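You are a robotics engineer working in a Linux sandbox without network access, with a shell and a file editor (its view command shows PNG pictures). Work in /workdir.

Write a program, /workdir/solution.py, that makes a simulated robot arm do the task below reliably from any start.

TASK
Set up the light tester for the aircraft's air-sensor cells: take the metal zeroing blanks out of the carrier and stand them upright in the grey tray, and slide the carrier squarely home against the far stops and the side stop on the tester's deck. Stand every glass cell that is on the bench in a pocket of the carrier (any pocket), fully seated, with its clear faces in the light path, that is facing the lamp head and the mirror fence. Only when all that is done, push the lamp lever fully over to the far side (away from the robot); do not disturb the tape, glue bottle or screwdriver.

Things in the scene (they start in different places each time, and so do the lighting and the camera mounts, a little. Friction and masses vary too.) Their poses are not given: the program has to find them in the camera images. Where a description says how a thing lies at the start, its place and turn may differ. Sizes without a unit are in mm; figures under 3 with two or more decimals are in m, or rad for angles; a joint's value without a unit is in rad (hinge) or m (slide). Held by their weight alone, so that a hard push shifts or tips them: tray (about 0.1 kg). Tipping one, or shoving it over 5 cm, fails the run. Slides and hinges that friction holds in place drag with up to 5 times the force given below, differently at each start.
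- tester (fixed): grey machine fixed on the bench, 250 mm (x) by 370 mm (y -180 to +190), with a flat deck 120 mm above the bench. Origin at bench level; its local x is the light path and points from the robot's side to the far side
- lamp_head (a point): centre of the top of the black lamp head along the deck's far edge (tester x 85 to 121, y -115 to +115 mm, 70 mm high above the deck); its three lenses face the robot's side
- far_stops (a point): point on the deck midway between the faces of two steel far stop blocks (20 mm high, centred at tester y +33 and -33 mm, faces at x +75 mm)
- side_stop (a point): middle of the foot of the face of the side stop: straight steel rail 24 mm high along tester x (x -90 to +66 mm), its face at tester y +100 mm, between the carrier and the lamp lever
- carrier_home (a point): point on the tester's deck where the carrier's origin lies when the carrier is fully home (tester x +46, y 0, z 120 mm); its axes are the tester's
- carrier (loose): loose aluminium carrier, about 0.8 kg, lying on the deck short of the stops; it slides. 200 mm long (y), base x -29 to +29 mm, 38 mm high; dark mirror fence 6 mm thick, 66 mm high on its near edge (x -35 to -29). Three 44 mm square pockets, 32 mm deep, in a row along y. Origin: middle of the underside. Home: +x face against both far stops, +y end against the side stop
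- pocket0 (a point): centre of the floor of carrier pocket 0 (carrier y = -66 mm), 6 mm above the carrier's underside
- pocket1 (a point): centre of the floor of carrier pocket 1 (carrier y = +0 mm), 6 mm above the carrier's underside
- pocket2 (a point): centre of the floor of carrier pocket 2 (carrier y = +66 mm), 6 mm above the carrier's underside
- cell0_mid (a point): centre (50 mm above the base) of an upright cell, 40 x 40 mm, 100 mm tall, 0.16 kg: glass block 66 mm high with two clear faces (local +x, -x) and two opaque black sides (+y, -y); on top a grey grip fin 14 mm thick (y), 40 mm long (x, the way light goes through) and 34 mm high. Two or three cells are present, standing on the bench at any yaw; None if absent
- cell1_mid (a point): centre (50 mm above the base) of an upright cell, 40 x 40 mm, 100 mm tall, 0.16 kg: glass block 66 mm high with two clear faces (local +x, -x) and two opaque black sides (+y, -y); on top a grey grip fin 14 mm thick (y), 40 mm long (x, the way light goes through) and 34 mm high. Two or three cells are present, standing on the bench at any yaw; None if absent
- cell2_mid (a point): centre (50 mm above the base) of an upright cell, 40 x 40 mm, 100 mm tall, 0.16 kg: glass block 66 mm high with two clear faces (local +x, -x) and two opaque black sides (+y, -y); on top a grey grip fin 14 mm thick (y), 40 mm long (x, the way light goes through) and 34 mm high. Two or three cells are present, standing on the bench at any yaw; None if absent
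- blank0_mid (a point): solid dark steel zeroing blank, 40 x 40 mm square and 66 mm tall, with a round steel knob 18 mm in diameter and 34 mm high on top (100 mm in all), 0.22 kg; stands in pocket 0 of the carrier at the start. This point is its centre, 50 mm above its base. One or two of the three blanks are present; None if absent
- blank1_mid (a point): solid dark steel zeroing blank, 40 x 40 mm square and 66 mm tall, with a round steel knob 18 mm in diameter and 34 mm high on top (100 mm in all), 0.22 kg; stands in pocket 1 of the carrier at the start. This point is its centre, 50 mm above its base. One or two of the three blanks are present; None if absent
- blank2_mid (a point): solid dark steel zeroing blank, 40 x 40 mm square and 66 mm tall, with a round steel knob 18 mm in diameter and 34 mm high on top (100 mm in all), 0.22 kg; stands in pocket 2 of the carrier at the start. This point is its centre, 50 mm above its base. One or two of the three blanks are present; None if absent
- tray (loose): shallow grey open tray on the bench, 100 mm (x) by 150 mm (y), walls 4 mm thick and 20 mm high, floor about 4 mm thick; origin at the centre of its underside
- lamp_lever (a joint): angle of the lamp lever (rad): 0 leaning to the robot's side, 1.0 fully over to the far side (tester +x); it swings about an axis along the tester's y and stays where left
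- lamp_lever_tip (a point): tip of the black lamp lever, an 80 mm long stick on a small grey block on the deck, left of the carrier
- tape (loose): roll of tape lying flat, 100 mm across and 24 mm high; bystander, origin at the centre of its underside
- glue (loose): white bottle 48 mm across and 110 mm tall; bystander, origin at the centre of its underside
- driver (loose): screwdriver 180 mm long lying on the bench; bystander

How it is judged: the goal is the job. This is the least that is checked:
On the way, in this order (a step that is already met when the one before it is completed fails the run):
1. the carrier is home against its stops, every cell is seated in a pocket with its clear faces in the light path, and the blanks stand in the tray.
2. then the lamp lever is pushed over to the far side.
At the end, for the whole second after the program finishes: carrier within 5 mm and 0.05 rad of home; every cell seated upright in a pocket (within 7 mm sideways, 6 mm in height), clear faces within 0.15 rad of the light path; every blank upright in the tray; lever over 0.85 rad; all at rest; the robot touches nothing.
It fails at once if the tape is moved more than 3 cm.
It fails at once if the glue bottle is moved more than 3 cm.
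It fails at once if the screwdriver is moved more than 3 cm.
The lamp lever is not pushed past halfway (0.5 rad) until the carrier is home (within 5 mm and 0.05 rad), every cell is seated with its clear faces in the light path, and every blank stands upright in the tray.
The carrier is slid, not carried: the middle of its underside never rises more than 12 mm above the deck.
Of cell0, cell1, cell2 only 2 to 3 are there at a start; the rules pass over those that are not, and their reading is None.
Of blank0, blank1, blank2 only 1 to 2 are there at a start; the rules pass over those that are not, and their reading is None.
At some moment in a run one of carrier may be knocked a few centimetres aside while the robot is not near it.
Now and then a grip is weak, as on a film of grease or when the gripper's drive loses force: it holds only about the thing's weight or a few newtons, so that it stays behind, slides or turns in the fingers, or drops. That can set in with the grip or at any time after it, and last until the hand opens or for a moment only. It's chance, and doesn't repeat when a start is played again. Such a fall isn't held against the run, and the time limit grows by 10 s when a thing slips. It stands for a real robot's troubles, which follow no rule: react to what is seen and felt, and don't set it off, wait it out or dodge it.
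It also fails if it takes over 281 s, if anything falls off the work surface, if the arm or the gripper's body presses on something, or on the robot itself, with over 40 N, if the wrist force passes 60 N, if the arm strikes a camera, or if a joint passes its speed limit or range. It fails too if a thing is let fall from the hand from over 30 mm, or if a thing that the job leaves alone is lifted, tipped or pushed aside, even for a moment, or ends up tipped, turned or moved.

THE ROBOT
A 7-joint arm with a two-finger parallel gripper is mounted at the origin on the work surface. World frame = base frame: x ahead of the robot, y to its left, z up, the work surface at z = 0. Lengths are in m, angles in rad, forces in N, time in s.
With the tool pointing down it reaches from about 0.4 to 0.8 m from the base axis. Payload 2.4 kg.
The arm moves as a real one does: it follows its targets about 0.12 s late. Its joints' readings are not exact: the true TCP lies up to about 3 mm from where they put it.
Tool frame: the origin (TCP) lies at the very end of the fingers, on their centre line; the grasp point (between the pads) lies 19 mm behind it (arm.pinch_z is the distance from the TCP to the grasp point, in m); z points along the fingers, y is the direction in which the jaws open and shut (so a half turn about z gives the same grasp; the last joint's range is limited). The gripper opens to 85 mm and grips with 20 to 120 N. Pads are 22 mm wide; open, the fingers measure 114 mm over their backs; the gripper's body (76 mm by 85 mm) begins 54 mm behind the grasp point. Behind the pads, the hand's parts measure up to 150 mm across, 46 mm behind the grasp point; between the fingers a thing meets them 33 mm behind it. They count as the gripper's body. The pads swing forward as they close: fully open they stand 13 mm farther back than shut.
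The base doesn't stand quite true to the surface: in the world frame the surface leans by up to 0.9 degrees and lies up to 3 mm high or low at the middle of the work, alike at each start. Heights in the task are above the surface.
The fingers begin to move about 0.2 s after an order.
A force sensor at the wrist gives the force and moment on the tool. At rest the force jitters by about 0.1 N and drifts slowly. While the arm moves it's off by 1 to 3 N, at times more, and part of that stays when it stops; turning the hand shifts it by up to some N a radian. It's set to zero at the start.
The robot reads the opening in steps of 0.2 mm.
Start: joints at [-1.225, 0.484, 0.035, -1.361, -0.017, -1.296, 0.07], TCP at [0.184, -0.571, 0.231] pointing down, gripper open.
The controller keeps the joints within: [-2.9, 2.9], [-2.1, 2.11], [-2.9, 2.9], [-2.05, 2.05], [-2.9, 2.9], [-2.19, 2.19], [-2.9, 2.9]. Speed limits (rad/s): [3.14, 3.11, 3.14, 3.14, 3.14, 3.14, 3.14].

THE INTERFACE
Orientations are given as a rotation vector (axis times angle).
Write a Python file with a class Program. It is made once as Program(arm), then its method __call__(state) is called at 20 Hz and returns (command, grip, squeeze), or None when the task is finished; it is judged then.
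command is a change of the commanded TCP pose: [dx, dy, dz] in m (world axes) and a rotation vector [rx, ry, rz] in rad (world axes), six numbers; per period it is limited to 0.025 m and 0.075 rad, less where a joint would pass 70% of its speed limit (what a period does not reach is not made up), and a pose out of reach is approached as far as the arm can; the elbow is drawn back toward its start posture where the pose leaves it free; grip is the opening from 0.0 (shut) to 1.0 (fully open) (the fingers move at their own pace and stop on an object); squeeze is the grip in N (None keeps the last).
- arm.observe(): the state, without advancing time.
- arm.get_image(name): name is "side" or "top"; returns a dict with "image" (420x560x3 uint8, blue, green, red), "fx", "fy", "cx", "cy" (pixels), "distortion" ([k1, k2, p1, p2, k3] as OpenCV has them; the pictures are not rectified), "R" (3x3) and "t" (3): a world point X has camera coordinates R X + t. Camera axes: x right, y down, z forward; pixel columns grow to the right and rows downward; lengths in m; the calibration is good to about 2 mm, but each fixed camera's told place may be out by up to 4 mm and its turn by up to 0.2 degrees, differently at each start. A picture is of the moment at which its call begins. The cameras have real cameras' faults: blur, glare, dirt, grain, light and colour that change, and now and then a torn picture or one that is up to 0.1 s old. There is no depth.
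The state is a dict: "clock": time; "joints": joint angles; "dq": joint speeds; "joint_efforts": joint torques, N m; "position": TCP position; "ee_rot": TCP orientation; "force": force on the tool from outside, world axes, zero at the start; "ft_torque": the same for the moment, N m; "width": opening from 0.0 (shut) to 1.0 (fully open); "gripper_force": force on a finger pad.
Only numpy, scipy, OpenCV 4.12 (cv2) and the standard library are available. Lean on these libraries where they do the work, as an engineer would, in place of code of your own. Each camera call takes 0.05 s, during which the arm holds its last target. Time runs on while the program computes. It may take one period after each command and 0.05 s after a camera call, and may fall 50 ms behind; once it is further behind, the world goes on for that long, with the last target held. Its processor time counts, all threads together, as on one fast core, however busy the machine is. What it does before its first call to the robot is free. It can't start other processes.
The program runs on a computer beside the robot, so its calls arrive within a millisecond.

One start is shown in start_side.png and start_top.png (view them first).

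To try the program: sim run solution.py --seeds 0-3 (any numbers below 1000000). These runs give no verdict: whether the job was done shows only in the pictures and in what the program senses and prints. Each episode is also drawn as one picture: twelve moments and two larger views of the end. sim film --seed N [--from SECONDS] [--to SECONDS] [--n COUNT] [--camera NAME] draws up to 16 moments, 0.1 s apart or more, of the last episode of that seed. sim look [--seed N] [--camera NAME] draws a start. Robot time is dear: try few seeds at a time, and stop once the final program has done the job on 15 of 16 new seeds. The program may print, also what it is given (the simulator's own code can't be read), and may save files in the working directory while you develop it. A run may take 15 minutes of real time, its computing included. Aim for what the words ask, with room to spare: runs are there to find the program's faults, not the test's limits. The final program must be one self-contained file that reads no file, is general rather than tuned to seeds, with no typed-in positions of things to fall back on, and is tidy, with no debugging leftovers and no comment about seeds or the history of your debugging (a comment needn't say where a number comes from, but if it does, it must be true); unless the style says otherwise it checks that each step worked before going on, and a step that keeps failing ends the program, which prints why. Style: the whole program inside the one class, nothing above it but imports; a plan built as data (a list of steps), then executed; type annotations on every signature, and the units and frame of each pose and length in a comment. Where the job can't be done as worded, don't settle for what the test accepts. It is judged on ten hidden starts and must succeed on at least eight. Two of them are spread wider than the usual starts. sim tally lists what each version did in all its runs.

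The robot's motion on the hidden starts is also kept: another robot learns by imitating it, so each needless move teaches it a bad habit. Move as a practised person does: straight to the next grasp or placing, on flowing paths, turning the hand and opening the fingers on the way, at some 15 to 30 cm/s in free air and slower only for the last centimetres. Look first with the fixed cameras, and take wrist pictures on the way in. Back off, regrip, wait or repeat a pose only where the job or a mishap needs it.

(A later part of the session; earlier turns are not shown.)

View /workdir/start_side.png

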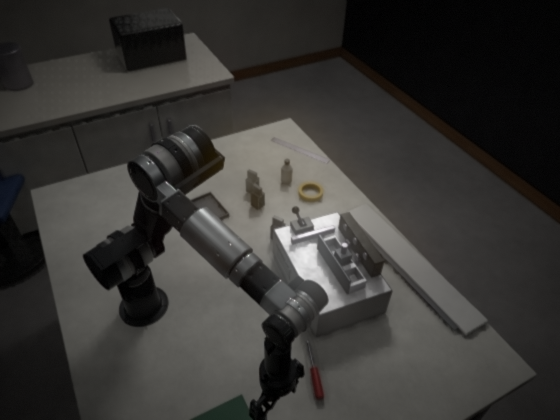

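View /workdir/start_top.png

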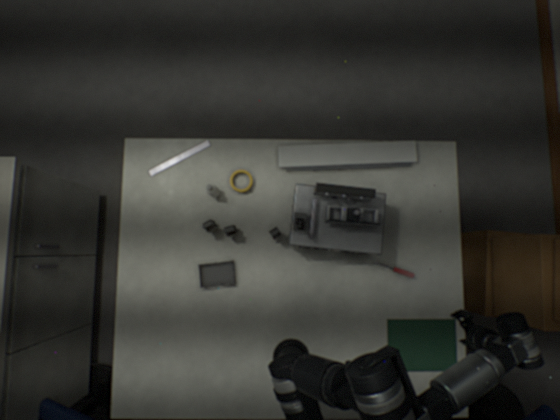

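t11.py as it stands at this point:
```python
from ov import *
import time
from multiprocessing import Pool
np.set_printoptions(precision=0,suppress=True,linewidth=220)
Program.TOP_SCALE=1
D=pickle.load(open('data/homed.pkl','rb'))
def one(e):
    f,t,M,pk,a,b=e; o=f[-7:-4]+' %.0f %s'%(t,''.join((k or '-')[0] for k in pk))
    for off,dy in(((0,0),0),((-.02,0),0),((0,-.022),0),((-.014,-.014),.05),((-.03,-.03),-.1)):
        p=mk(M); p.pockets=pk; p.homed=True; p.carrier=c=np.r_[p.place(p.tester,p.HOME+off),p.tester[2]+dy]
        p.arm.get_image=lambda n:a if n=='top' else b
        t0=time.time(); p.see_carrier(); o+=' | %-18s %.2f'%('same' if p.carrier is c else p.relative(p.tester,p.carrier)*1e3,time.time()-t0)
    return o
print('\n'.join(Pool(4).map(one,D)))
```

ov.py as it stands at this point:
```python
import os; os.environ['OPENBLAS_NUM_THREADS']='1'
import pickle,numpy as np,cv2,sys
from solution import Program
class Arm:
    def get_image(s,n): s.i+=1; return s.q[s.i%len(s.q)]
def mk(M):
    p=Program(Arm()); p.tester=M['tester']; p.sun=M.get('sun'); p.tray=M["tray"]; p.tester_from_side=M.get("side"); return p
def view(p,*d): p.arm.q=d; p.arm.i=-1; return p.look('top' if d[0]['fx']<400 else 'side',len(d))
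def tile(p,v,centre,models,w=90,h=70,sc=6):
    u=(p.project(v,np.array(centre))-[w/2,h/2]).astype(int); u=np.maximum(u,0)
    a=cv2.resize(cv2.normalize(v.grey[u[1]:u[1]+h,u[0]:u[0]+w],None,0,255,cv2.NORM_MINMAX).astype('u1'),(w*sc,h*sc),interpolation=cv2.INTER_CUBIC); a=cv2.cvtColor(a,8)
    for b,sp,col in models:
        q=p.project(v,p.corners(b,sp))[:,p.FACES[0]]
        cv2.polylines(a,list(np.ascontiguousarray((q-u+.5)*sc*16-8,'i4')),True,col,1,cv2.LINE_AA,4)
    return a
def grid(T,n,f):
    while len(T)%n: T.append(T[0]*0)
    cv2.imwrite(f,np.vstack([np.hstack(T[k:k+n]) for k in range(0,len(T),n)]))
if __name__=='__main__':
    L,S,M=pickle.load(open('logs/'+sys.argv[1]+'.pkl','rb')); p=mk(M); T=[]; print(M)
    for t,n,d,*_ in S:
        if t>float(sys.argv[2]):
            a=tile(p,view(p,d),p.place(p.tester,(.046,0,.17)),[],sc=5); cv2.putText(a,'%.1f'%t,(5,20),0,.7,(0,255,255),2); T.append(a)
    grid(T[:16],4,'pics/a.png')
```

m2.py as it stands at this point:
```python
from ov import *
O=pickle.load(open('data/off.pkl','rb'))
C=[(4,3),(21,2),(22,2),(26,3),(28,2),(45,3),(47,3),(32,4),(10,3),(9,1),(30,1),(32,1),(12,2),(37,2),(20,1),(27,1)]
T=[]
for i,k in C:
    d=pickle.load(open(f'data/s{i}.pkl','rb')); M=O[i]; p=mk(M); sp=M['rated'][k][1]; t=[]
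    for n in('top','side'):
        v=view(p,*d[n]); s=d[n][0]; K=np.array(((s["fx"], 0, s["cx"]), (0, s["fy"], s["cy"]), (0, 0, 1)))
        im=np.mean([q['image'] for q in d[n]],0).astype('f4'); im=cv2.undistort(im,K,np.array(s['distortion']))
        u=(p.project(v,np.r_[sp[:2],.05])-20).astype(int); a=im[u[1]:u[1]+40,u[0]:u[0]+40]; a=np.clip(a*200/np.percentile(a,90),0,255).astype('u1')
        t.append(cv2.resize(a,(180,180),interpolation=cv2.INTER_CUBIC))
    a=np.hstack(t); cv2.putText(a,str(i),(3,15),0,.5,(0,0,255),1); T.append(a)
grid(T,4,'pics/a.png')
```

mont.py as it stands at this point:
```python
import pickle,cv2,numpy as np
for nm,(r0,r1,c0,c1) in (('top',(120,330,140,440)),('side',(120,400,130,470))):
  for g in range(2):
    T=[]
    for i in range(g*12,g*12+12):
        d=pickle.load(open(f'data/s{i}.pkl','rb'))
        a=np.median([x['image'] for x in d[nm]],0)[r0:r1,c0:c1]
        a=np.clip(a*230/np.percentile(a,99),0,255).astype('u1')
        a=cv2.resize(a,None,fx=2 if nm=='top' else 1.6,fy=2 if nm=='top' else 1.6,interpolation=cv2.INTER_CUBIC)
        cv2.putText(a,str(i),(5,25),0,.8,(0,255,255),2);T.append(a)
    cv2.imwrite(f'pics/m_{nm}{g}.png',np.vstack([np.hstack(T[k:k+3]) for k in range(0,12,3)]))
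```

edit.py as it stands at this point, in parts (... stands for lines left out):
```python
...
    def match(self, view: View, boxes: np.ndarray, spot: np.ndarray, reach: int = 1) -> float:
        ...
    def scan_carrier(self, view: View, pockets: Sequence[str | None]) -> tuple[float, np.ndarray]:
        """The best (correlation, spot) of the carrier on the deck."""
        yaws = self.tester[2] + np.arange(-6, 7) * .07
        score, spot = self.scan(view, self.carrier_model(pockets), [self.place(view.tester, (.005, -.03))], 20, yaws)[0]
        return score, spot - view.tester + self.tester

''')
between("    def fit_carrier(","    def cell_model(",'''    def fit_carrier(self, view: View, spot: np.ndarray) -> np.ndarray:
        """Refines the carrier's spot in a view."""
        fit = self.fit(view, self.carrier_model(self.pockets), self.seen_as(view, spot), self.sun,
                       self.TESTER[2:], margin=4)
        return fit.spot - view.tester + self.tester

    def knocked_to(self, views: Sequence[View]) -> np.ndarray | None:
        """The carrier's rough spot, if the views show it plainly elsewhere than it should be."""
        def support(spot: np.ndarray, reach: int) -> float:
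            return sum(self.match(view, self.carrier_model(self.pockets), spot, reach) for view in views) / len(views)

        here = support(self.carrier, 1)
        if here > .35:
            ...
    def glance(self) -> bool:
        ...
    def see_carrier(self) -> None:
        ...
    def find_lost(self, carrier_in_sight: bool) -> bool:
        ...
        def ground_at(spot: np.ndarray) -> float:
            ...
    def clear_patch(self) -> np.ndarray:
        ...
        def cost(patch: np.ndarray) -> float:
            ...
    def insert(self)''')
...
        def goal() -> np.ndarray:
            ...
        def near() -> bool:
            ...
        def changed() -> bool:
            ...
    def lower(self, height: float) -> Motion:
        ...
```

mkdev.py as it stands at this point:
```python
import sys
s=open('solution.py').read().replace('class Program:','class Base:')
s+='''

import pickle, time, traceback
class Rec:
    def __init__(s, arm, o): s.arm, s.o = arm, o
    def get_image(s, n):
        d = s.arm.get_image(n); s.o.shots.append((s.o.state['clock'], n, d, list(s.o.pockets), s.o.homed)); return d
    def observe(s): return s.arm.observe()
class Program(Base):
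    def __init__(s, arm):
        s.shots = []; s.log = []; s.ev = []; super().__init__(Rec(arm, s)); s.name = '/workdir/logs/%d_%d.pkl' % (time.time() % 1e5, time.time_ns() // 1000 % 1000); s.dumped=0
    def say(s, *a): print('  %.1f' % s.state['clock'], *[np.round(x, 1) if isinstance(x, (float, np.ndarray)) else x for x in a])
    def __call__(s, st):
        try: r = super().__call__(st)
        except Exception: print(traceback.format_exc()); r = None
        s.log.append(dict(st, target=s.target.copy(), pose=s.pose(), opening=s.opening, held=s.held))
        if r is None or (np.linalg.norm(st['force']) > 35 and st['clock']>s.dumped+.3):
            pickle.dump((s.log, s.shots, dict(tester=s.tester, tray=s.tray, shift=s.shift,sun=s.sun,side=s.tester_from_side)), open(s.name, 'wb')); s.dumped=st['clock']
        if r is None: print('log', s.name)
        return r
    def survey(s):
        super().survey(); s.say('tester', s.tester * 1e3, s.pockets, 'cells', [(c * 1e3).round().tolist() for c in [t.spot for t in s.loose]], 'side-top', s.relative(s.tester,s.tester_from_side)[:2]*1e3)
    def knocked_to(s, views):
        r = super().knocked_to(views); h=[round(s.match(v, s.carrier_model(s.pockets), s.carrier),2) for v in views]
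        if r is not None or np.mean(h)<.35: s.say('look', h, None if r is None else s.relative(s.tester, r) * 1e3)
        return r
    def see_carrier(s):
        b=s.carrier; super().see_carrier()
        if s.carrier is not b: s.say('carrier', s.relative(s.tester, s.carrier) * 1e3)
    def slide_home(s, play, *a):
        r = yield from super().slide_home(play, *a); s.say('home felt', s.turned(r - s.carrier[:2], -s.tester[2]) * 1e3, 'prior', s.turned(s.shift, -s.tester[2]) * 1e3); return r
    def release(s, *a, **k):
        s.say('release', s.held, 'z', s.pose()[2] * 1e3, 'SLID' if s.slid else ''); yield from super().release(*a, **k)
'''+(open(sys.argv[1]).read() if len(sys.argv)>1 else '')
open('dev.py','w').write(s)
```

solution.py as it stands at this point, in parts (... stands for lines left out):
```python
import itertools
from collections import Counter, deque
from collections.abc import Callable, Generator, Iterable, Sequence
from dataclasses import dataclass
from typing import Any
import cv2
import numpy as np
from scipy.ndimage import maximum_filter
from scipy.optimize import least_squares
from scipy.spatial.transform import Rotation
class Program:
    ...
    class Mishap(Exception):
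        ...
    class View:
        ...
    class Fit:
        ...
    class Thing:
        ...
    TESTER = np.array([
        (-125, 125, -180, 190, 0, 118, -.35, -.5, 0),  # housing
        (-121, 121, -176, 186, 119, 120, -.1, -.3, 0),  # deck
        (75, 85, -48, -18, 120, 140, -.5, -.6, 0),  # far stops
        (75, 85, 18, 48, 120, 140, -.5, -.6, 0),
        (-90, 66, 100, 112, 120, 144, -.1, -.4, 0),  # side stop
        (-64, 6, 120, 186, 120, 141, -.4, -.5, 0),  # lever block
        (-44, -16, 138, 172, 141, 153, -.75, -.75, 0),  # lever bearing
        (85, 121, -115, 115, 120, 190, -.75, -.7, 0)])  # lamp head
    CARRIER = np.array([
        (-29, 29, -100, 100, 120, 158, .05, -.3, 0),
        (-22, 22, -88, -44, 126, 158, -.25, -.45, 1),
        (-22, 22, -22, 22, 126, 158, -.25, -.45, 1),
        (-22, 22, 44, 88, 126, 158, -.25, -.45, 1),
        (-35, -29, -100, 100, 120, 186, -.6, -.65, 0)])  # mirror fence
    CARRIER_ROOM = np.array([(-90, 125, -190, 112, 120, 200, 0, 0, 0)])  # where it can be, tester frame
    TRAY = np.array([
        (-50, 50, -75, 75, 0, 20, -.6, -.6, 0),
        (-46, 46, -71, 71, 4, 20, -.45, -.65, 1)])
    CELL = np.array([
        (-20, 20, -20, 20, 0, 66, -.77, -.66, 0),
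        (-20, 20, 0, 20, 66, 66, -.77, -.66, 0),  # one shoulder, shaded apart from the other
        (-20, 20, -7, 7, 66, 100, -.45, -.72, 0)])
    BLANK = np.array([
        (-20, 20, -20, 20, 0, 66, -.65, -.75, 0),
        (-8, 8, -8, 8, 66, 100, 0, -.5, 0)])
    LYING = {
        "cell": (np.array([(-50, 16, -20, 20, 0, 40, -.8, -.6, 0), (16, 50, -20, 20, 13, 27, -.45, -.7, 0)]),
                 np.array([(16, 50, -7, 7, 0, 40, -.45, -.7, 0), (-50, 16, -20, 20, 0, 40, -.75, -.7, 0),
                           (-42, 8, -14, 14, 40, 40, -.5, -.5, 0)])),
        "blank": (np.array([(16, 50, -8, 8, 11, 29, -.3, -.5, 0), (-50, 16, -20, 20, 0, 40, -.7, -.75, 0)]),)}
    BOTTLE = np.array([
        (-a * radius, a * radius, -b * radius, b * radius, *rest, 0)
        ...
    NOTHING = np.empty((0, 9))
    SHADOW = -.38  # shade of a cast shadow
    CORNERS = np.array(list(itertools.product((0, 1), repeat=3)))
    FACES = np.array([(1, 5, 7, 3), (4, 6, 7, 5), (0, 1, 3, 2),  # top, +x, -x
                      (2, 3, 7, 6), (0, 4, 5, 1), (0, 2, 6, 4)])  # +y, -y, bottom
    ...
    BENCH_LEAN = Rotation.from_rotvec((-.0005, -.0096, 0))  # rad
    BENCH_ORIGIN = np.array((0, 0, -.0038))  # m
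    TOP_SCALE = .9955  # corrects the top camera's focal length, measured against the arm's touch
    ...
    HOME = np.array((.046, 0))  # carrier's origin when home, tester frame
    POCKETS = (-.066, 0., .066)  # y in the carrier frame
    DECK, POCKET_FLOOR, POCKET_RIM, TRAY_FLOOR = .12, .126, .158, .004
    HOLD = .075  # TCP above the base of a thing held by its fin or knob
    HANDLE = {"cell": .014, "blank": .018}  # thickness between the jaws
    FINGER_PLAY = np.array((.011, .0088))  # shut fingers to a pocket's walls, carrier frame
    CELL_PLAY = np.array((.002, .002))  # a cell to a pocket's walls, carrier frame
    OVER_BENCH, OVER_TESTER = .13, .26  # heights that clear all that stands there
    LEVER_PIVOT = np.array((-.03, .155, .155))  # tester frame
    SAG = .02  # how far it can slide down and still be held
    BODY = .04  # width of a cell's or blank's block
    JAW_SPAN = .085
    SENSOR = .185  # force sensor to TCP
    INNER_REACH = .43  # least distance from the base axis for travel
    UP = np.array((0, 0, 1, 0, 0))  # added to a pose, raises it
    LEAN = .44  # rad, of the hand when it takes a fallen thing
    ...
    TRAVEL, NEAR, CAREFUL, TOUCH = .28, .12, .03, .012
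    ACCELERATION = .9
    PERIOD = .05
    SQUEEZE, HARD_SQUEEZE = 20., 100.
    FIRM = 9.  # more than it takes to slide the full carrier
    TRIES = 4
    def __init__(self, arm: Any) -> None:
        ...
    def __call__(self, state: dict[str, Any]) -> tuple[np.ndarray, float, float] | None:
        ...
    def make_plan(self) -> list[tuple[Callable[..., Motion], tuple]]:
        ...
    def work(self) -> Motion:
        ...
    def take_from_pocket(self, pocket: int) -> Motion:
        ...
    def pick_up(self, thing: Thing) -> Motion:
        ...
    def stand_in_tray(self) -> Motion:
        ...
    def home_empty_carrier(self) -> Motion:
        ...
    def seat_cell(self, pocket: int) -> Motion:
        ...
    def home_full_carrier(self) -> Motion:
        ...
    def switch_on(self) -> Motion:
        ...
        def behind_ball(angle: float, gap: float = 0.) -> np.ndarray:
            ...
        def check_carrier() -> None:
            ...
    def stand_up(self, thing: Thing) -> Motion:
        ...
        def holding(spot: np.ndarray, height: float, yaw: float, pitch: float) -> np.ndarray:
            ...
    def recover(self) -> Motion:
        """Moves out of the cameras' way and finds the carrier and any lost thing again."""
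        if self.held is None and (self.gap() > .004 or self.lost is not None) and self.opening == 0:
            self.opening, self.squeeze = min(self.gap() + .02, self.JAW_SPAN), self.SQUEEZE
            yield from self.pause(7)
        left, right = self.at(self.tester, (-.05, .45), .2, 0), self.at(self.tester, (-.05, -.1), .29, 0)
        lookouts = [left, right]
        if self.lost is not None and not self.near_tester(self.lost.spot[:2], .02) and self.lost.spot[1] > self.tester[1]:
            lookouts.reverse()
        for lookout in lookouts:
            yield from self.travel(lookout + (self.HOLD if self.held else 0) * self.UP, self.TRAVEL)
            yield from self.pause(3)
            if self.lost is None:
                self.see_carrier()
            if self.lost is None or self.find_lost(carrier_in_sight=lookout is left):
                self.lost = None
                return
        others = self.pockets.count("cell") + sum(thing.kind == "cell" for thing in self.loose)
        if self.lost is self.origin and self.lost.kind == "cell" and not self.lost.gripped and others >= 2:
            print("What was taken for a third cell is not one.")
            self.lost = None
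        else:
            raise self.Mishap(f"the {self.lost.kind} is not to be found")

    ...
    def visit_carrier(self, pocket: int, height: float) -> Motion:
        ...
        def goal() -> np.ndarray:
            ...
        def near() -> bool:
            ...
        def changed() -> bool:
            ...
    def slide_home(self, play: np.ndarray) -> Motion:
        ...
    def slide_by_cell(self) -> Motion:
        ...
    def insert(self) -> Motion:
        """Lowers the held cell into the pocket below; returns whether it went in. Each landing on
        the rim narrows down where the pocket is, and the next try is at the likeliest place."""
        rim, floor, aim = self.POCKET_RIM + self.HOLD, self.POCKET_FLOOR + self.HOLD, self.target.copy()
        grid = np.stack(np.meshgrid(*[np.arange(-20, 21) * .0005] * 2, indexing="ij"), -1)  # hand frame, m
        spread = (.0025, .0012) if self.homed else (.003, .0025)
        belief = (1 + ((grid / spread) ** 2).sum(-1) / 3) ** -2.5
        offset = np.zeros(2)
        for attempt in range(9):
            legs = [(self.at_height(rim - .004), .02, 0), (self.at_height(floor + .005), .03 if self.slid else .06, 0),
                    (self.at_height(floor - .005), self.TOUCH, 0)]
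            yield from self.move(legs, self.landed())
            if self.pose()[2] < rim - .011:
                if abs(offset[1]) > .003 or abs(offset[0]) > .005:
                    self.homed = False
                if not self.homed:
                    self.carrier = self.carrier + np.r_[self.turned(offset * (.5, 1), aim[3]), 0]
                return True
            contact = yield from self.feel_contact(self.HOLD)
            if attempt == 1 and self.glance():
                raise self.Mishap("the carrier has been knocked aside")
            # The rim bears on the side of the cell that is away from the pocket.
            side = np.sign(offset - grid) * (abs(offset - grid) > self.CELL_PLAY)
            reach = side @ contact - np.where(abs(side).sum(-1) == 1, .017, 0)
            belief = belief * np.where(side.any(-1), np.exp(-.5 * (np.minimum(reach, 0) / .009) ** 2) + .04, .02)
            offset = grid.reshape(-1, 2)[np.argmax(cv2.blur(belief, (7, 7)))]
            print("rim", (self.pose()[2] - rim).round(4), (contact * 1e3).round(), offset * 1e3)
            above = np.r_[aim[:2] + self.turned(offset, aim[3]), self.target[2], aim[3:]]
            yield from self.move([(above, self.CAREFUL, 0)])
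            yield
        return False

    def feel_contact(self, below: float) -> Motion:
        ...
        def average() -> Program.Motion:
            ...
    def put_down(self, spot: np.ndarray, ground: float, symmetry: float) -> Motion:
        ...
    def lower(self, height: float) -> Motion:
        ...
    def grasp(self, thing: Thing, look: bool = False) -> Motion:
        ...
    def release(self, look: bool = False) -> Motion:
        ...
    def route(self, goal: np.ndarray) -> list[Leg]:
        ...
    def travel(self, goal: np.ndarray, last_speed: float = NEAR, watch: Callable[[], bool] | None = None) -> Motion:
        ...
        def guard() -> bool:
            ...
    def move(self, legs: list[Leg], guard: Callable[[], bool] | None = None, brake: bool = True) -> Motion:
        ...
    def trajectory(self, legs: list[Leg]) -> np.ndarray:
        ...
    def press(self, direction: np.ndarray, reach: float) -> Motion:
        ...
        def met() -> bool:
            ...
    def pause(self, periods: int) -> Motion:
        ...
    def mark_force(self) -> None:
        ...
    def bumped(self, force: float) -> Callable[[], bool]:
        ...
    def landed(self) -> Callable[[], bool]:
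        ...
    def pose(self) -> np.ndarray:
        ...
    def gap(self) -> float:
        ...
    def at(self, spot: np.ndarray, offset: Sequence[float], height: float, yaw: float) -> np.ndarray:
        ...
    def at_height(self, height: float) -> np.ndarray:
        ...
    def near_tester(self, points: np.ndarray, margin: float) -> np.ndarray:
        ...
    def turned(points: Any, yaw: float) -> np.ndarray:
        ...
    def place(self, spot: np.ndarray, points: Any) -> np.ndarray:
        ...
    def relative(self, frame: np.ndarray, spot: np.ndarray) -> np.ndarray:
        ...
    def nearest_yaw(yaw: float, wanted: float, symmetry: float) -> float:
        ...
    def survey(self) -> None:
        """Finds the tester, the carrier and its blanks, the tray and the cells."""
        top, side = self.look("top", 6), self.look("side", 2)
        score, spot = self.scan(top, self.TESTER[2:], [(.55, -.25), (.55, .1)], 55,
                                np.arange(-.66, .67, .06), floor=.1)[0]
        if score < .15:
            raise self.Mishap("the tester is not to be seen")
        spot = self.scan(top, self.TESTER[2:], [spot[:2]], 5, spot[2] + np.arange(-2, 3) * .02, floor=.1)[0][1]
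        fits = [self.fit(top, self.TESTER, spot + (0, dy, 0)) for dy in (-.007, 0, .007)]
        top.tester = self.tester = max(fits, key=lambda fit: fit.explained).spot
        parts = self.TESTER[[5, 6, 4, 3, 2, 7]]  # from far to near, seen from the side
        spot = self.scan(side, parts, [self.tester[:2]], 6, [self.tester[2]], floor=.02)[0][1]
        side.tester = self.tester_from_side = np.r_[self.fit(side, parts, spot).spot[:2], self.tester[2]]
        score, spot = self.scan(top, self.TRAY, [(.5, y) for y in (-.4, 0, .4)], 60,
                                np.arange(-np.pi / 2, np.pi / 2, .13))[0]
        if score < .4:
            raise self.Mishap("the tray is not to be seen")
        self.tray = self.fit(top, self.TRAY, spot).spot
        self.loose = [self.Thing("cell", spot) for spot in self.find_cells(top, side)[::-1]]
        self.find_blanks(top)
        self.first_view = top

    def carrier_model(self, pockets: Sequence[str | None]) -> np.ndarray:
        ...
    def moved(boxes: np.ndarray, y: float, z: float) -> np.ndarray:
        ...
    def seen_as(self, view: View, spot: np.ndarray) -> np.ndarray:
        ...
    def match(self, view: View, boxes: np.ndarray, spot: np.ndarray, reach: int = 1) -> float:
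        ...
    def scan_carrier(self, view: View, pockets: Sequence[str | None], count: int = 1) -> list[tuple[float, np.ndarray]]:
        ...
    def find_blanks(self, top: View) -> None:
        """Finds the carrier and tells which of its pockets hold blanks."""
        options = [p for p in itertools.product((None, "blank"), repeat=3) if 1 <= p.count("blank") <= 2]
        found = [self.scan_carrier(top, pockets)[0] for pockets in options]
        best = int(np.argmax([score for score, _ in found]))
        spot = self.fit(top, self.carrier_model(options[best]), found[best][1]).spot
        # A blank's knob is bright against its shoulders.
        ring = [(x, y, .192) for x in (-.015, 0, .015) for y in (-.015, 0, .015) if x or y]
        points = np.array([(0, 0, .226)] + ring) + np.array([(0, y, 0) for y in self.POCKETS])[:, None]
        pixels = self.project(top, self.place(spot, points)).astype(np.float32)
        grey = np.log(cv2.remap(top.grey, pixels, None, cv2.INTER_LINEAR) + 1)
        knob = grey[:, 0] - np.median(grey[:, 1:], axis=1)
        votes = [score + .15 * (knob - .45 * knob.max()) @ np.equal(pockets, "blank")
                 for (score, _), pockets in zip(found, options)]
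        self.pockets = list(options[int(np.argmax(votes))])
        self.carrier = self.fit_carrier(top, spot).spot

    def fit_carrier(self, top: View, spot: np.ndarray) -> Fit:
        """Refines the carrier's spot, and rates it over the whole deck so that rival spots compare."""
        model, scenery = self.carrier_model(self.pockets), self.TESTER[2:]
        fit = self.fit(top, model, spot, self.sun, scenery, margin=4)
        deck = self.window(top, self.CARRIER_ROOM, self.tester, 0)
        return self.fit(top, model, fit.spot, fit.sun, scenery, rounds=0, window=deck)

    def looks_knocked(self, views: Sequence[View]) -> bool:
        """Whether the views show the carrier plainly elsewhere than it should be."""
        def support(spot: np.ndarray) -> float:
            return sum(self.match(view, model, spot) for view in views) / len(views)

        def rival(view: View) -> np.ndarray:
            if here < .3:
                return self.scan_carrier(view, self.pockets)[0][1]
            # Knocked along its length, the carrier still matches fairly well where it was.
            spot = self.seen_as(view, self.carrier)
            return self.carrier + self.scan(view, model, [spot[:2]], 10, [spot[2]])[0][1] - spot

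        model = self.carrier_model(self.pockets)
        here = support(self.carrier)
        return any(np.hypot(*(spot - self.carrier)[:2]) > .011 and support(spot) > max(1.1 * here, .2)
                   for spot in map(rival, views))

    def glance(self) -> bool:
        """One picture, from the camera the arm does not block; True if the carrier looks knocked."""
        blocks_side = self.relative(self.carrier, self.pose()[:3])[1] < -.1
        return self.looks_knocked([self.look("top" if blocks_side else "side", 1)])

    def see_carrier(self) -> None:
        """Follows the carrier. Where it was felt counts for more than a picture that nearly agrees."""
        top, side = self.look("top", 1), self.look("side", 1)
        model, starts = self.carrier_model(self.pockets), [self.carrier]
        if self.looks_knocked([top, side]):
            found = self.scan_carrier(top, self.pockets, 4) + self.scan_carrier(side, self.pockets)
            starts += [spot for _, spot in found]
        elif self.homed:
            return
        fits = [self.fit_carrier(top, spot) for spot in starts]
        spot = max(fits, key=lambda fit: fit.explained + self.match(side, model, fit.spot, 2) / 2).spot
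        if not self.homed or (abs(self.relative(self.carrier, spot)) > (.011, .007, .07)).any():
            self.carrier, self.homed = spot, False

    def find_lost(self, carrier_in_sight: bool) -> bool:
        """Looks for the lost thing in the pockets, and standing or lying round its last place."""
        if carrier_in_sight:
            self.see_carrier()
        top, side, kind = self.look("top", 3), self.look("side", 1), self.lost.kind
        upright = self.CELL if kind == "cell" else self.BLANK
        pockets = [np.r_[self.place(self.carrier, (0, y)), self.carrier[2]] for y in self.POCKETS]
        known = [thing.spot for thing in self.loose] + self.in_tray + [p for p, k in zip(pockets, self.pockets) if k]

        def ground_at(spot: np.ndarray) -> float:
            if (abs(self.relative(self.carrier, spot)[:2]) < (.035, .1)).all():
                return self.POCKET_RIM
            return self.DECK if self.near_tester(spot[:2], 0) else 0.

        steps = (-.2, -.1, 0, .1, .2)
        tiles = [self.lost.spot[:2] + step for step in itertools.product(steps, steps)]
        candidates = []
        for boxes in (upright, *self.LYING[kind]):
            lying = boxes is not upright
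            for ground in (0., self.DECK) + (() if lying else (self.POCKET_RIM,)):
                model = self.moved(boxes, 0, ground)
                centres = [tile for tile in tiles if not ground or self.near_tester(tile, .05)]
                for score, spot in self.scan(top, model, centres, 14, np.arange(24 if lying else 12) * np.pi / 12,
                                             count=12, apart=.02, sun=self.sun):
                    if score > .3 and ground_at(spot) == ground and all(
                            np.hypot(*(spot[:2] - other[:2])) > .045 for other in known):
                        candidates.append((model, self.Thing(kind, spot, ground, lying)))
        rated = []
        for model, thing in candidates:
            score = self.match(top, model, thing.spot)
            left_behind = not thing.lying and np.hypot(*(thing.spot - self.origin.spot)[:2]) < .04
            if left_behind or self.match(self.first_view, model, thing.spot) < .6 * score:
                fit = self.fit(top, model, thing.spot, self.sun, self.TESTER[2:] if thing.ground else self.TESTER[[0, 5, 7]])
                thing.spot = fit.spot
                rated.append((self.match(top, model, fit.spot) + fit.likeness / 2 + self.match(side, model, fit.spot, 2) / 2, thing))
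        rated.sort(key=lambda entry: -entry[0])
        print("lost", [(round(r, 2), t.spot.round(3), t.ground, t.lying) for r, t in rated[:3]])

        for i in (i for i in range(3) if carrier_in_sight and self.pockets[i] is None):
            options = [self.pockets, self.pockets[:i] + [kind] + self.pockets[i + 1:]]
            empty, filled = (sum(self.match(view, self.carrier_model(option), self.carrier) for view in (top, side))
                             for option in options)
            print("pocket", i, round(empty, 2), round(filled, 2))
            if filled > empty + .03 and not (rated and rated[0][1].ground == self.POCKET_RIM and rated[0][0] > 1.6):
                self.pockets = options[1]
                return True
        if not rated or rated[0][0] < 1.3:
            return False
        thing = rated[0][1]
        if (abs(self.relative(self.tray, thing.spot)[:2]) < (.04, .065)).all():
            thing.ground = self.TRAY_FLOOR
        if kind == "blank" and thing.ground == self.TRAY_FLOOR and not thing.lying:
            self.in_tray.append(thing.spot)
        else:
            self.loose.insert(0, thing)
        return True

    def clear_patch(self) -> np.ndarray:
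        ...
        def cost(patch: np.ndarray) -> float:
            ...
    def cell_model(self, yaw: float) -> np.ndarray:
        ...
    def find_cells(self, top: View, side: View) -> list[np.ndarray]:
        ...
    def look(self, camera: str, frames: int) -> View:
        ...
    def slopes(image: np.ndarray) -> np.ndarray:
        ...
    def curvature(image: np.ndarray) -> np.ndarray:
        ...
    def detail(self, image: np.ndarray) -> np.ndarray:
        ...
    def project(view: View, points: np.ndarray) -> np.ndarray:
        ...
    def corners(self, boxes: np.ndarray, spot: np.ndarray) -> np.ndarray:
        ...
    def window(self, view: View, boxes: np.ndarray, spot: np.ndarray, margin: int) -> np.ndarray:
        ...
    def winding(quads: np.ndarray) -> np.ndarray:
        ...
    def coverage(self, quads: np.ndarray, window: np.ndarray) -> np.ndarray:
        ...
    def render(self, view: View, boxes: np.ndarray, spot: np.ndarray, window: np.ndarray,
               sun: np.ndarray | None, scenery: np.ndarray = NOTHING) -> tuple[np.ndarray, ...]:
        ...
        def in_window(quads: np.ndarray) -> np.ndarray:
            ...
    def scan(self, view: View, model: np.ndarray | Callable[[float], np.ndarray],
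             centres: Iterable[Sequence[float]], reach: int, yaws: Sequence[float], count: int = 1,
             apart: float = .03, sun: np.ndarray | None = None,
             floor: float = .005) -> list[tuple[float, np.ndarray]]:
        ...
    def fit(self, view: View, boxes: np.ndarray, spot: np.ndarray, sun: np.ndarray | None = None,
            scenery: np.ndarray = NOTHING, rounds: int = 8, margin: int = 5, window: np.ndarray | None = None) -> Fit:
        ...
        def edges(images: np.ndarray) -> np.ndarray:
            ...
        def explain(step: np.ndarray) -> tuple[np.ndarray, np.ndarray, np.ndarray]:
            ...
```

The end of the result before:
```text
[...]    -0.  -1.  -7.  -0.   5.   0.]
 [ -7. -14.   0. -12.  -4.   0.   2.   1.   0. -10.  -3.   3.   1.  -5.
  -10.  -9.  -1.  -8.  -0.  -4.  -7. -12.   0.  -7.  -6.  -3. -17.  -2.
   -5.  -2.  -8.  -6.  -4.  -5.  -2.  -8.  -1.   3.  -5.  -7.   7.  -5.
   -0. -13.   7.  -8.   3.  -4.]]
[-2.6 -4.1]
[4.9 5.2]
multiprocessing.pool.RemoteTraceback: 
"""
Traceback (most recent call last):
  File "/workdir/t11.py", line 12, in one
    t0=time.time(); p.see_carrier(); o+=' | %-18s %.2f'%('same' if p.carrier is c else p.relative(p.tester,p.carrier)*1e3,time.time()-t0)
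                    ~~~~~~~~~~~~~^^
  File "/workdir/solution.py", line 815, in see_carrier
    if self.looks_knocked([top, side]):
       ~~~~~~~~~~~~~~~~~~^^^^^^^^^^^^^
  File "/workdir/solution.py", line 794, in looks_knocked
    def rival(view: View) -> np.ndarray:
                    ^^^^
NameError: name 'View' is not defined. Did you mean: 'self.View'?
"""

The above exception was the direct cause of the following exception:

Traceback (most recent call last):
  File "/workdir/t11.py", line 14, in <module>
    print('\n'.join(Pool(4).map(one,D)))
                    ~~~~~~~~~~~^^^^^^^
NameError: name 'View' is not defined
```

```bash
cd /workdir && sed -i 's/def rival(view: View)/def rival(view: Program.View)/' solution.py && python3 t11.py | cut -c1-140; cat > t12.py <<'E'
from ov import *
np.set_printoptions(precision=0,suppress=True,linewidth=220)
O=pickle.load(open('data/off.pkl','rb')); T=[]
for i,M in enumerate(O):
    d=pickle.load(open(f'data/s{i}.pkl','rb')); p=mk(M); v=view(p,*d['side'][:2]); m=p.carrier_model(M['pockets']); parts=p.TESTER[[5,6,4,3,2,7]]
    s1,a=p.scan(v,parts,[p.tester[:2]],6,[p.tester[2]],floor=.02)[0]
    s2,b=p.scan(v,m,[M['carrier'][:2]],6,[M['carrier'][2]])[0]
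    f=p.fit(v,m,b,p.sun,p.TESTER[2:],margin=4).spot
    print(i,'%.2f'%s1,(a-p.tester)[:2]*1e3,(M['side']-p.tester)[:2]*1e3,'| %.2f'%s2,(b-M['carrier'])[:2]*1e3,(f-M['carrier'])*1e3)
E
python3 t12.py
```

```text
146 27 --- | same               0.03 | [47.  2. -4.]      0.54 | [47.  2. -4.]      0.47 | [47.  2. -4.]      0.54 | [47.  2. -4.]      0.54
146 37 --c | same               0.03 | [ 47.   2. -12.]   0.69 | [ 47.   2. -12.]   0.67 | [ 47.   2. -12.]   0.63 | [ 47.   2. -12.]   0.64
146 47 -cc | same               0.04 | [47.  0. -8.]      0.70 | [47.  0. -8.]      0.72 | [47.  0. -8.]      0.73 | [47.  0. -8.]      0.69
146 50 -cc | same               0.05 | [47.  1. -7.]      0.71 | [47.  1. -7.]      0.72 | [47.  1. -7.]      0.69 | [47.  1. -7.]      0.71
157 20 --- | same               0.03 | [49. -1. -4.]      0.51 | [49. -1. -4.]      0.48 | [49. -1. -4.]      0.49 | [49. -1. -4.]      0.51
157 29 --c | same               0.03 | [50. -1. -5.]      0.59 | [50. -1. -5.]      0.60 | [50. -1. -5.]      0.64 | [50. -1. -5.]      0.63
157 38 -cc | same               0.04 | [50. -1. -4.]      0.80 | [50. -1. -4.]      0.73 | [50. -1. -4.]      0.71 | [50. -1. -4.]      0.79
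157 41 -cc | same               0.03 | [49. -1.  1.]      0.76 | [49. -1.  1.]      0.69 | [49. -1.  1.]      0.71 | [49. -1.  1.]      0.69
596 26 --- | same               0.03 | [47.  1.  4.]      0.52 | [47.  1.  4.]      0.50 | [47.  1.  4.]      0.54 | [47.  1.  4.]      0.57
596 37 c-- | same               0.05 | [47.  0. 25.]      0.67 | [47.  0. 25.]      0.65 | [47.  0. 25.]      0.66 | [47.  0. 25.]      0.68
596 48 c-c | same               0.04 | [47. -0. 15.]      0.84 | [47. -0. 15.]      0.75 | [47. -0. 15.]      0.82 | [47. -0. 15.]      0.79
596 56 ccc | same               0.04 | [48. -0.  9.]      0.86 | [48. -0.  9.]      0.77 | [48. -0.  9.]      0.76 | [48. -0.  9.]      0.76
596 59 ccc | same               0.04 | [49. -0.  4.]      0.89 | [49. -0.  4.]      0.84 | [49. -0.  4.]      0.86 | [49. -0.  4.]      0.80
713 31 --- | same               0.03 | [47. -1. -5.]      0.50 | [47. -1. -5.]      0.43 | [47. -1. -5.]      0.48 | [47. -1. -5.]      0.48
713 43 c-- | same               0.03 | [48. -1. 17.]      0.55 | [48. -1. 17.]      0.57 | [48. -1. 17.]      0.56 | [48. -1. 17.]      0.59
713 54 c-c | same               0.03 | [49. -1.  1.]      0.75 | [49. -1.  1.]      0.73 | [49. -1.  1.]      0.66 | [49. -1.  1.]      0.63
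713 63 ccc | same               0.03 | [51. -0. -7.]      0.72 | [51. -0. -7.]      0.73 | [51. -0. -7.]      0.81 | [51. -0. -7.]      0.77
713 67 ccc | same               0.11 | [51. -1. -8.]      0.72 | [51. -1. -8.]      0.75 | [51. -1. -8.]      0.78 | [51. -1. -8.]      0.84
857 27 --- | same               0.04 | [47.  0.  7.]      0.58 | [47.  0.  7.]      0.54 | [47.  0.  7.]      0.59 | [47.  0.  7.]      0.54
857 36 --c | same               0.03 | [48. -0.  1.]      0.61 | [48. -0.  1.]      0.61 | [48. -0.  1.]      0.58 | [48. -0.  1.]      0.57
857 46 -cc | same               0.04 | [ 49.  -1. -12.]   0.79 | [ 49.  -1. -12.]   0.79 | [ 49.  -1. -12.]   0.81 | [ 49.  -1. -12.]   0.73
857 49 -cc | same               0.03 | [ 49.  -1. -10.]   0.64 | [ 49.  -1. -10.]   0.59 | [ 49.  -1. -10.]   0.65 | [ 49.  -1. -10.]   0.64
640 21 --- | same               0.03 | [46.  1. -1.]      0.60 | [46.  1. -1.]      0.57 | [46.  1. -1.]      0.57 | [46.  1. -1.]      0.55
640 30 --c | same               0.03 | [ 47.   1. -11.]   0.70 | [ 47.   1. -11.]   0.71 | [ 47.   1. -11.]   0.73 | [ 47.   1. -11.]   0.75
640 38 -cc | same               0.04 | [ 47.   0. -10.]   0.75 | [ 47.   0. -10.]   0.80 | [ 47.   0. -10.]   0.74 | [ 47.   0. -10.]   0.74
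640 41 -cc | same               0.04 | [ 48.  -0. -12.]   0.75 | [ 48.  -0. -12.]   0.74 | [ 48.  -0. -12.]   0.77 | [ 48.  -0. -12.]   0.73
965 28 --- | same               0.03 | [47.  2.  1.]      0.56 | same               0.03 | [47.  2.  1.]      0.56 | [47.  2.  1.]      0.54
965 37 --c | same               0.03 | [ 47.   1. -12.]   0.71 | same               0.04 | [ 47.   1. -12.]   0.70 | [ 47.   1. -12.]   0.73
965 46 -cc | same               0.03 | [ 50.   1. -17.]   0.82 | [ 50.   1. -17.]   0.77 | [ 50.   1. -17.]   0.81 | [ 50.   1. -17.]   0.81
965 49 -cc | same               0.04 | [ 50.   1. -18.]   0.91 | same               0.04 | [ 50.   1. -18.]   0.81 | [ 50.   1. -18.]   0.85
644 21 --- | same               0.03 | [48.  0. -2.]      0.59 | [48.  0. -2.]      0.60 | [48.  0. -2.]      0.64 | [48.  0. -2.]      0.64
644 32 c-- | same               0.04 | [45.  1.  6.]      0.73 | [45.  1.  6.]      0.70 | [45.  1.  6.]      0.65 | [45.  1.  6.]      0.68
644 43 c-c | same               0.04 | [47.  0. 22.]      0.84 | [47.  0. 22.]      0.81 | [47.  0. 22.]      0.78 | [47.  0. 22.]      0.80
644 46 c-c | same               0.12 | [ 31.   1. 136.]   0.70 | same               0.67 | same               0.67 | [ 38.   0. 282.]   0.68
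644 54 ccc | same               0.04 | [49. -0.  7.]      0.78 | [49. -0.  7.]      0.77 | [49. -0.  7.]      0.77 | [49. -0.  7.]      0.80
644 57 ccc | same               0.04 | [49. -0.  2.]      0.86 | [49. -0.  2.]      0.87 | [49. -0.  2.]      0.84 | [49. -0.  2.]      0.83
0 0.49 [-8. -1.] [-10.  -5.] | 0.47 [-10.  -4.] [-9. -5.  1.]
1 0.48 [  1. -10.] [  0. -14.] | 0.52 [ -2. -13.] [ -1. -11.   0.]
2 0.61 [ 3. -2.] [ 3. -1.] | 0.63 [2. 3.] [ 3.  2. -2.]
3 0.50 [-2. -9.] [ -5. -12.] | 0.37 [ -7. -11.] [-5. -7.  5.]
4 0.36 [ 3. -2.] [ 1. -4.] | 0.69 [-2. -4.] [ -2.  -3. -17.]
5 0.50 [-3.  2.] [-4.  1.] | 0.35 [-3.  2.] [-2.  3. -3.]
6 0.56 [-3.  2.] [-5.  3.] | 0.71 [-5. -2.] [-4. -0. -9.]
7 0.45 [-11.   1.] [-14.  -0.] | 0.56 [-13.  -3.] [-12.  -1.   6.]
8 0.47 [5. 2.] [4. 0.] | 0.54 [ 0. -0.] [ 3.  3. -1.]
9 0.38 [ -1. -14.] [ -3. -10.] | 0.37 [-4. -7.] [-2. -3. -4.]
10 0.61 [-3.  2.] [-5. -2.] | 0.58 [-5. -2.] [-5. -2. -5.]
11 0.47 [-9.  4.] [-8.  5.] | 0.45 [-12.  -8.] [-11.  -7. -10.]
12 0.43 [ 3. -2.] [3. 1.] | 0.25 [ -1. -14.] [ -2. -13.  -1.]
13 0.61 [-10.  -5.] [-10.  -4.] | 0.67 [-12.  -8.] [-12.  -5.   4.]
14 0.34 [-2. -9.] [ -2. -10.] | 0.48 [-2. -9.] [-1. -8.  8.]
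15 0.50 [-7. -6.] [-7. -8.] | 0.44 [-4. -7.] [-4. -6. -2.]
16 0.59 [ 5. -3.] [ 3. -1.] | 0.65 [ 5. -3.] [ 3. -3. -3.]
17 0.51 [ 3. -6.] [ 1. -8.] | 0.46 [ -1. -12.] [ 0. -7.  4.]
18 0.45 [0. 0.] [-2.  0.] | 0.51 [-5. -2.] [-4.  2. -8.]
19 0.53 [-2. -3.] [-3. -4.] | 0.59 [-2. -3.] [-2. -4. -5.]
20 0.62 [-7. -7.] [-8. -6.] | 0.66 [-7. -7.] [-8. -6. -6.]
21 0.52 [ -6. -10.] [ -6. -11.] | 0.42 [-9. -8.] [-9. -9. 12.]
22 0.37 [ 0. -0.] [2. 0.] | 0.65 [-2. -4.] [-2. -0.  1.]
23 0.53 [-10.  -5.] [-11.  -5.] | 0.45 [-7. -6.] [-9. -5. 10.]
24 0.51 [-2. -4.] [-5. -6.] | 0.53 [-8. -6.] [-4. -3. -5.]
25 0.51 [5. 2.] [ 4. -3.] | 0.63 [ 3. -2.] [ 4. -2.  6.]
26 0.58 [  2. -17.] [  1. -17.] | 0.74 [ -1. -15.] [ -1. -15.  -2.]
27 0.54 [ 3. -2.] [ 3. -2.] | 0.58 [ 3. -1.] [ 3. -1.  0.]
28 0.50 [-2. -4.] [-2. -5.] | 0.39 [-7. -5.] [-5. -5. -7.]
29 0.58 [ 3. -2.] [ 1. -2.] | 0.72 [ 0. -5.] [ 1. -3. -3.]
30 0.48 [-2. -4.] [-4. -7.] | 0.54 [-1. -8.] [-2. -7. -1.]
31 0.36 [-13.  -9.] [-15.  -6.] | 0.38 [-18. -11.] [-15.  -6.   1.]
32 0.62 [ 3. -1.] [ 0. -4.] | 0.58 [-1. -9.] [  0.  -7. -17.]
33 0.53 [0. 0.] [-2. -5.] | 0.58 [-4. -7.] [-2. -4.  1.]
34 0.49 [0. 0.] [-2. -2.] | 0.42 [-2. -4.] [-1. -0. -1.]
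35 0.49 [-8. -6.] [-10. -10.] | 0.37 [-10. -10.] [ -9.  -6. -11.]
36 0.57 [-3.  1.] [-4. -0.] | 0.59 [-5. -2.] [-2.  0.  8.]
37 0.58 [-4.  6.] [-5.  3.] | 0.48 [-5. -2.] [-6. -0. -4.]
38 0.43 [-2. -4.] [-5. -5.] | 0.42 [-5. -7.] [-3. -4.  5.]
39 0.47 [-5. -2.] [-6. -6.] | 0.54 [-5. -8.] [-3. -7.  3.]
40 0.56 [7. 6.] [8. 6.] | 0.49 [5. 2.] [ 7.  4. -4.]
41 0.44 [ 6. -3.] [ 4. -5.] | 0.63 [ 3. -7.] [ 5. -4.  9.]
42 0.39 [ 0. -0.] [-0. -0.] | 0.48 [ 0. -0.] [2. 1. 6.]
43 0.50 [  1. -10.] [  1. -13.] | 0.62 [ -1. -12.] [  1. -10. -14.]
44 0.42 [-6.  9.] [-8.  6.] | 0.49 [-11.   1.] [-9.  5. 17.]
45 0.42 [ 0. -5.] [ 1. -7.] | 0.66 [-4. -7.] [-2. -7.  4.]
46 0.31 [5. 2.] [5. 3.] | 0.51 [-0.  0.] [ 2.  5. -3.]
47 0.46 [-2. -4.] [-0. -4.] | 0.49 [-9. -9.] [ -7.  -8. -32.]
```

```bash
cd /workdir && python3 - <<'E'
exec(open('ed.py').read())
between('    def fit_carrier(','    def looks_knocked(','''    def fit_carrier(self, view: View, spot: np.ndarray) -> np.ndarray:
        """Refines the carrier's spot in a view."""
        fit = self.fit(view, self.carrier_model(self.pockets), self.seen_as(view, spot), self.sun,
                       self.TESTER[2:], margin=4)
        return fit.spot - view.tester + self.tester

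''')
rep('self.carrier = self.fit_carrier(top, spot).spot','self.carrier = self.fit_carrier(top, spot)')
between('    def see_carrier(','    def find_lost(','''    def see_carrier(self, search: bool = False) -> None:
        """Follows the carrier, searching the whole deck if told to or if it looks knocked.
        Where it was felt counts for more than a picture that nearly agrees."""
        top, side = self.look("top", 1), self.look("side", 1)
        model, deck = self.carrier_model(self.pockets), self.window(top, self.CARRIER_ROOM, self.tester, 0)

        def merit(spot: np.ndarray) -> float:
            from_top = self.fit(top, model, spot, self.sun, self.TESTER[2:], rounds=0, window=deck)
            return from_top.explained + self.match(side, model, spot, 2) / 2

        if search or self.looks_knocked([top, side]):
            starts = [(top, self.carrier)] + [(view, spot) for view, count in ((top, 3), (side, 1))
                                              for _, spot in self.scan_carrier(view, self.pockets, count)]
            best = max((self.fit_carrier(*start) for start in starts), key=merit)
        elif self.homed or "cell" in self.pockets:
            return
        else:
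            best = self.fit_carrier(top, self.carrier)
        if not self.homed or (abs(self.relative(self.carrier, best)) > (.011, .007, .07)).any():
            self.carrier, self.homed = best, False

''')
rep('''            if self.lost is None:
                self.see_carrier()
''','''            if lookout is left:
                self.see_carrier(search=True)
''')
rep('''        if carrier_in_sight:
            self.see_carrier()
        top, side, kind''','''        top, side, kind''')
rep('''        score, spot = self.scan(top, self.TRAY,''','''        # Both cameras are a little out; the arm is likelier to agree with a mean of the two.
        self.shift = .3 * (side.tester - top.tester)[:2]
        score, spot = self.scan(top, self.TRAY,''')
save()
E
python3 t11.py | cut -c1-140
```

```text
146 27 --- | same               0.03 | [47.  2. -4.]      0.39 | [47.  2. -4.]      0.35 | [47.  2. -4.]      0.38 | [47.  2. -4.]      0.39
146 37 --c | same               0.03 | [ 47.   2. -11.]   0.51 | [ 47.   2. -11.]   0.50 | [ 47.   2. -11.]   0.54 | [ 47.   2. -11.]   0.55
146 47 -cc | same               0.04 | [55. -0. -2.]      0.57 | [55. -0. -2.]      0.61 | [55. -0. -2.]      0.56 | [55. -0. -2.]      0.54
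146 50 -cc | same               0.03 | [ 54.  -0. -14.]   0.61 | [ 54.  -0. -14.]   0.59 | [ 54.  -0. -14.]   0.60 | [ 54.  -0. -14.]   0.61
157 20 --- | same               0.03 | [49. -1. -4.]      0.43 | [49. -1. -4.]      0.42 | [49. -1. -4.]      0.42 | [49. -1. -4.]      0.47
157 29 --c | same               0.03 | [50. -1. -6.]      0.53 | [50. -1. -6.]      0.56 | [50. -1. -6.]      0.55 | [50. -1. -6.]      0.54
157 38 -cc | same               0.05 | [50. -1. -2.]      0.64 | [50. -1. -2.]      0.65 | [50. -1. -2.]      0.60 | [50. -1. -2.]      0.64
157 41 -cc | same               0.03 | [49. -1.  1.]      0.65 | [49. -1.  1.]      0.66 | [49. -1.  1.]      0.65 | [49. -1.  1.]      0.64
596 26 --- | same               0.03 | [47.  1.  3.]      0.51 | [47.  1.  3.]      0.45 | [47.  1.  3.]      0.48 | [47.  1.  3.]      0.49
596 37 c-- | same               0.04 | [47.  0. 25.]      0.55 | [47.  0. 25.]      0.55 | [47.  0. 25.]      0.54 | [47.  0. 25.]      0.56
596 48 c-c | same               0.03 | [49. -3.  8.]      0.64 | [49. -3.  8.]      0.66 | [49. -3.  8.]      0.68 | [49. -3.  8.]      0.68
596 56 ccc | same               0.04 | [49. -0.  4.]      0.78 | [49. -0.  4.]      0.71 | [49. -0.  4.]      0.73 | [49. -0.  4.]      0.71
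596 59 ccc | same               0.03 | [49. -0.  4.]      0.69 | [49. -0.  4.]      0.65 | [49. -0.  4.]      0.65 | [49. -0.  4.]      0.67
713 31 --- | same               0.03 | [47. -1. -5.]      0.44 | [47. -1. -5.]      0.44 | [47. -1. -5.]      0.44 | [47. -1. -5.]      0.44
713 43 c-- | same               0.03 | [48. -1. 17.]      0.50 | [48. -1. 17.]      0.49 | [48. -1. 17.]      0.46 | [48. -1. 17.]      0.47
713 54 c-c | same               0.03 | [49. -1.  0.]      0.70 | [49. -1.  0.]      0.67 | [49. -1.  0.]      0.65 | [49. -1.  0.]      0.64
713 63 ccc | same               0.03 | [51. -0. -7.]      0.68 | [51. -0. -7.]      0.65 | [51. -0. -7.]      0.69 | [51. -0. -7.]      0.75
713 67 ccc | same               0.12 | [51. -1. -8.]      0.81 | [51. -1. -8.]      0.90 | [51. -1. -8.]      0.84 | [51. -1. -8.]      0.77
857 27 --- | same               0.03 | [47.  0.  7.]      0.51 | [47.  0.  7.]      0.47 | [47.  0.  7.]      0.53 | [47.  0.  7.]      0.49
857 36 --c | same               0.03 | [48. -0.  1.]      0.54 | [48. -0.  1.]      0.55 | [48. -0.  1.]      0.55 | [48. -0.  1.]      0.56
857 46 -cc | same               0.03 | [ 49.  -1. -12.]   0.69 | [ 49.  -1. -12.]   0.66 | [ 49.  -1. -12.]   0.70 | [ 49.  -1. -12.]   0.67
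857 49 -cc | same               0.03 | [ 49.  -1. -12.]   0.63 | [ 49.  -1. -12.]   0.62 | [ 49.  -1. -12.]   0.64 | [ 49.  -1. -12.]   0.63
640 21 --- | same               0.03 | [46.  1. -1.]      0.54 | [46.  1. -1.]      0.48 | [46.  1. -1.]      0.55 | [46.  1. -1.]      0.52
640 30 --c | same               0.03 | [ 48.   1. -22.]   0.67 | [ 48.   1. -22.]   0.62 | [ 48.   1. -22.]   0.65 | [ 48.   1. -22.]   0.65
640 38 -cc | same               0.03 | [ 47.   0. -11.]   0.62 | [ 47.   0. -11.]   0.65 | [ 47.   0. -11.]   0.63 | [ 47.   0. -11.]   0.61
640 41 -cc | same               0.03 | [50.  2. -7.]      0.63 | [50.  2. -7.]      0.66 | [50.  2. -7.]      0.74 | [50.  2. -7.]      0.73
965 28 --- | same               0.03 | [47.  2.  1.]      0.52 | same               0.03 | [47.  2.  1.]      0.53 | [47.  2.  1.]      0.48
965 37 --c | same               0.03 | [ 47.   1. -12.]   0.61 | same               0.04 | [ 47.   1. -12.]   0.57 | [ 47.   1. -12.]   0.60
965 46 -cc | same               0.03 | [ 50.   1. -17.]   0.68 | [ 50.   1. -17.]   0.63 | [ 50.   1. -17.]   0.67 | [ 50.   1. -17.]   0.70
965 49 -cc | same               0.03 | [ 50.   1. -18.]   0.73 | same               0.04 | [ 50.   1. -18.]   0.73 | [ 50.   1. -18.]   0.62
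644 21 --- | same               0.03 | [48.  0. -2.]      0.47 | [48.  0. -2.]      0.46 | [48.  0. -2.]      0.48 | [48.  0. -2.]      0.51
644 32 c-- | same               0.03 | [45.  1.  6.]      0.61 | [45.  1.  6.]      0.63 | [45.  1.  6.]      0.64 | [45.  1.  6.]      0.57
644 43 c-c | same               0.03 | [47.  0. 22.]      0.75 | [47.  0. 22.]      0.72 | [47.  0. 22.]      0.71 | [47.  0. 22.]      0.73
644 46 c-c | same               0.11 | [ 31.   1. 136.]   0.63 | same               0.64 | [ 30.  -6. 123.]   0.61 | [ 30.  -6. 123.]   0.61
644 54 ccc | same               0.04 | [49. -0.  7.]      0.73 | [49. -0.  7.]      0.76 | [49. -0.  7.]      0.81 | [49. -0.  7.]      0.73
644 57 ccc | same               0.03 | [49. -0.  2.]      0.83 | [49. -0.  2.]      0.82 | [49. -0.  2.]      0.80 | [49. -0.  2.]      0.85
```

```bash
cd /workdir && python3 - <<'E'
exec(open('ed.py').read())
rep('((top, 3), (side, 1))','((top, 5), (side, 1))')
rep('''(abs(offset - grid) > self.CELL_PLAY)''','''(abs(offset - grid) > .7 * self.CELL_PLAY)''')
save()
s=open('mkdev.py').read()
between('    def knocked_to(s','    def see_carrier(s','''    def looks_knocked(s, views):
        r = super().looks_knocked(views)
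        if r: s.say('looks knocked', len(views))
        return r
''')
rep("def see_carrier(s):\n        b=s.carrier; super().see_carrier()","def see_carrier(s, **k):\n        b=s.carrier; super().see_carrier(**k)")
rep("    def observe(s)","    pinch_z = property(lambda s: s.arm.pinch_z)\n    def observe(s)")
rep("        s.log.append(","        r = s.inject(r)\n        s.log.append(")
rep("    def say(s,","    def inject(s, r): return r\n    def say(s,")
rep("sun=s.sun,","sun=s.sun,lostlog=s.ev,")
rep("    def survey(s):","""    def find_lost(s, **k):
        import copy
        n=len(s.shots); st=copy.deepcopy({a:getattr(s,a) for a in 'tester carrier tray tester_from_side pockets in_tray sun shift'.split()}); st['things']=[t and (t.kind,t.spot.copy(),t.ground,t.lying) for t in [s.lost,s.origin]+s.loose]
        s.ev.append((n,st,k)); r=super().find_lost(**k); s.say('find_lost',r,s.pockets,[(t.kind,(t.spot*1e3).round().tolist(),t.ground,t.lying) for t in s.loose]); return r
    def survey(s):""")
open('mkdev.py','w').write(s)
E
cat > inj.py <<'E'
    fired=None; n=0
    def inject(s, r):
        if r is None: return r
        st=s.state; p=s.pose(); v=np.abs(st['dq']).max()
        if s.fired is None and s.first_view is not None:
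            m=MODES[min(MODES,key=lambda k:np.hypot(*(np.array(k)/1e3-s.tester[:2])))]
            over=s.near_tester(p[:2],-.02); away=not s.near_tester(p[:2],.06); x,y,_=s.relative(s.carrier,p[:3])
            if {'blank_stay':s.held=='blank','cell_stay':s.held=='cell',
                'blank_deck':s.held=='blank' and over and np.hypot(x,y)>.12 and p[2]>.3,
                'blank_bench':s.held=='blank' and away,
                'blank_up':s.held=='blank' and p[2]>.255,
                'cell_up':s.held=='cell' and p[2]>.17,
                'cell_bench':s.held=='cell' and p[2]>.24,
                'cell_deck':s.held=='cell' and over,
                'cell_pocket':s.held=='cell' and over and abs(x)<.01 and p[2]<.27}[m]: s.fired=st['clock']; s.say('INJECT',m,p*1e3)
        if s.fired is not None and st['clock']<s.fired+.35: return r[0], .3, r[2]
        return r
E
python3 - <<'E'
import pickle,glob
for f in sorted(glob.glob('/workdir/logs/22*.pkl')): print(f,(pickle.load(open(f,'rb'))[2]['tester']*1e3).round())
E
sim run --help | head -20
```

```text
/workdir/logs/22851_146.pkl [ 539. -132.  -90.]
/workdir/logs/22851_157.pkl [ 597. -123. -170.]
/workdir/logs/22851_596.pkl [ 524. -113. -110.]
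/workdir/logs/22851_713.pkl [ 556. -234.  -45.]
/workdir/logs/22893_857.pkl [ 494. -124.  105.]
/workdir/logs/22901_640.pkl [ 620. -145.  109.]
/workdir/logs/22910_965.pkl [ 515.  -77. -140.]
/workdir/logs/22917_644.pkl [ 534.  -87. -188.]
usage: sim run [-h] [--seeds SEEDS] [--film] program

positional arguments:
  program

options:
  -h, --help     show this help message and exit
  --seeds SEEDS
  --film
```

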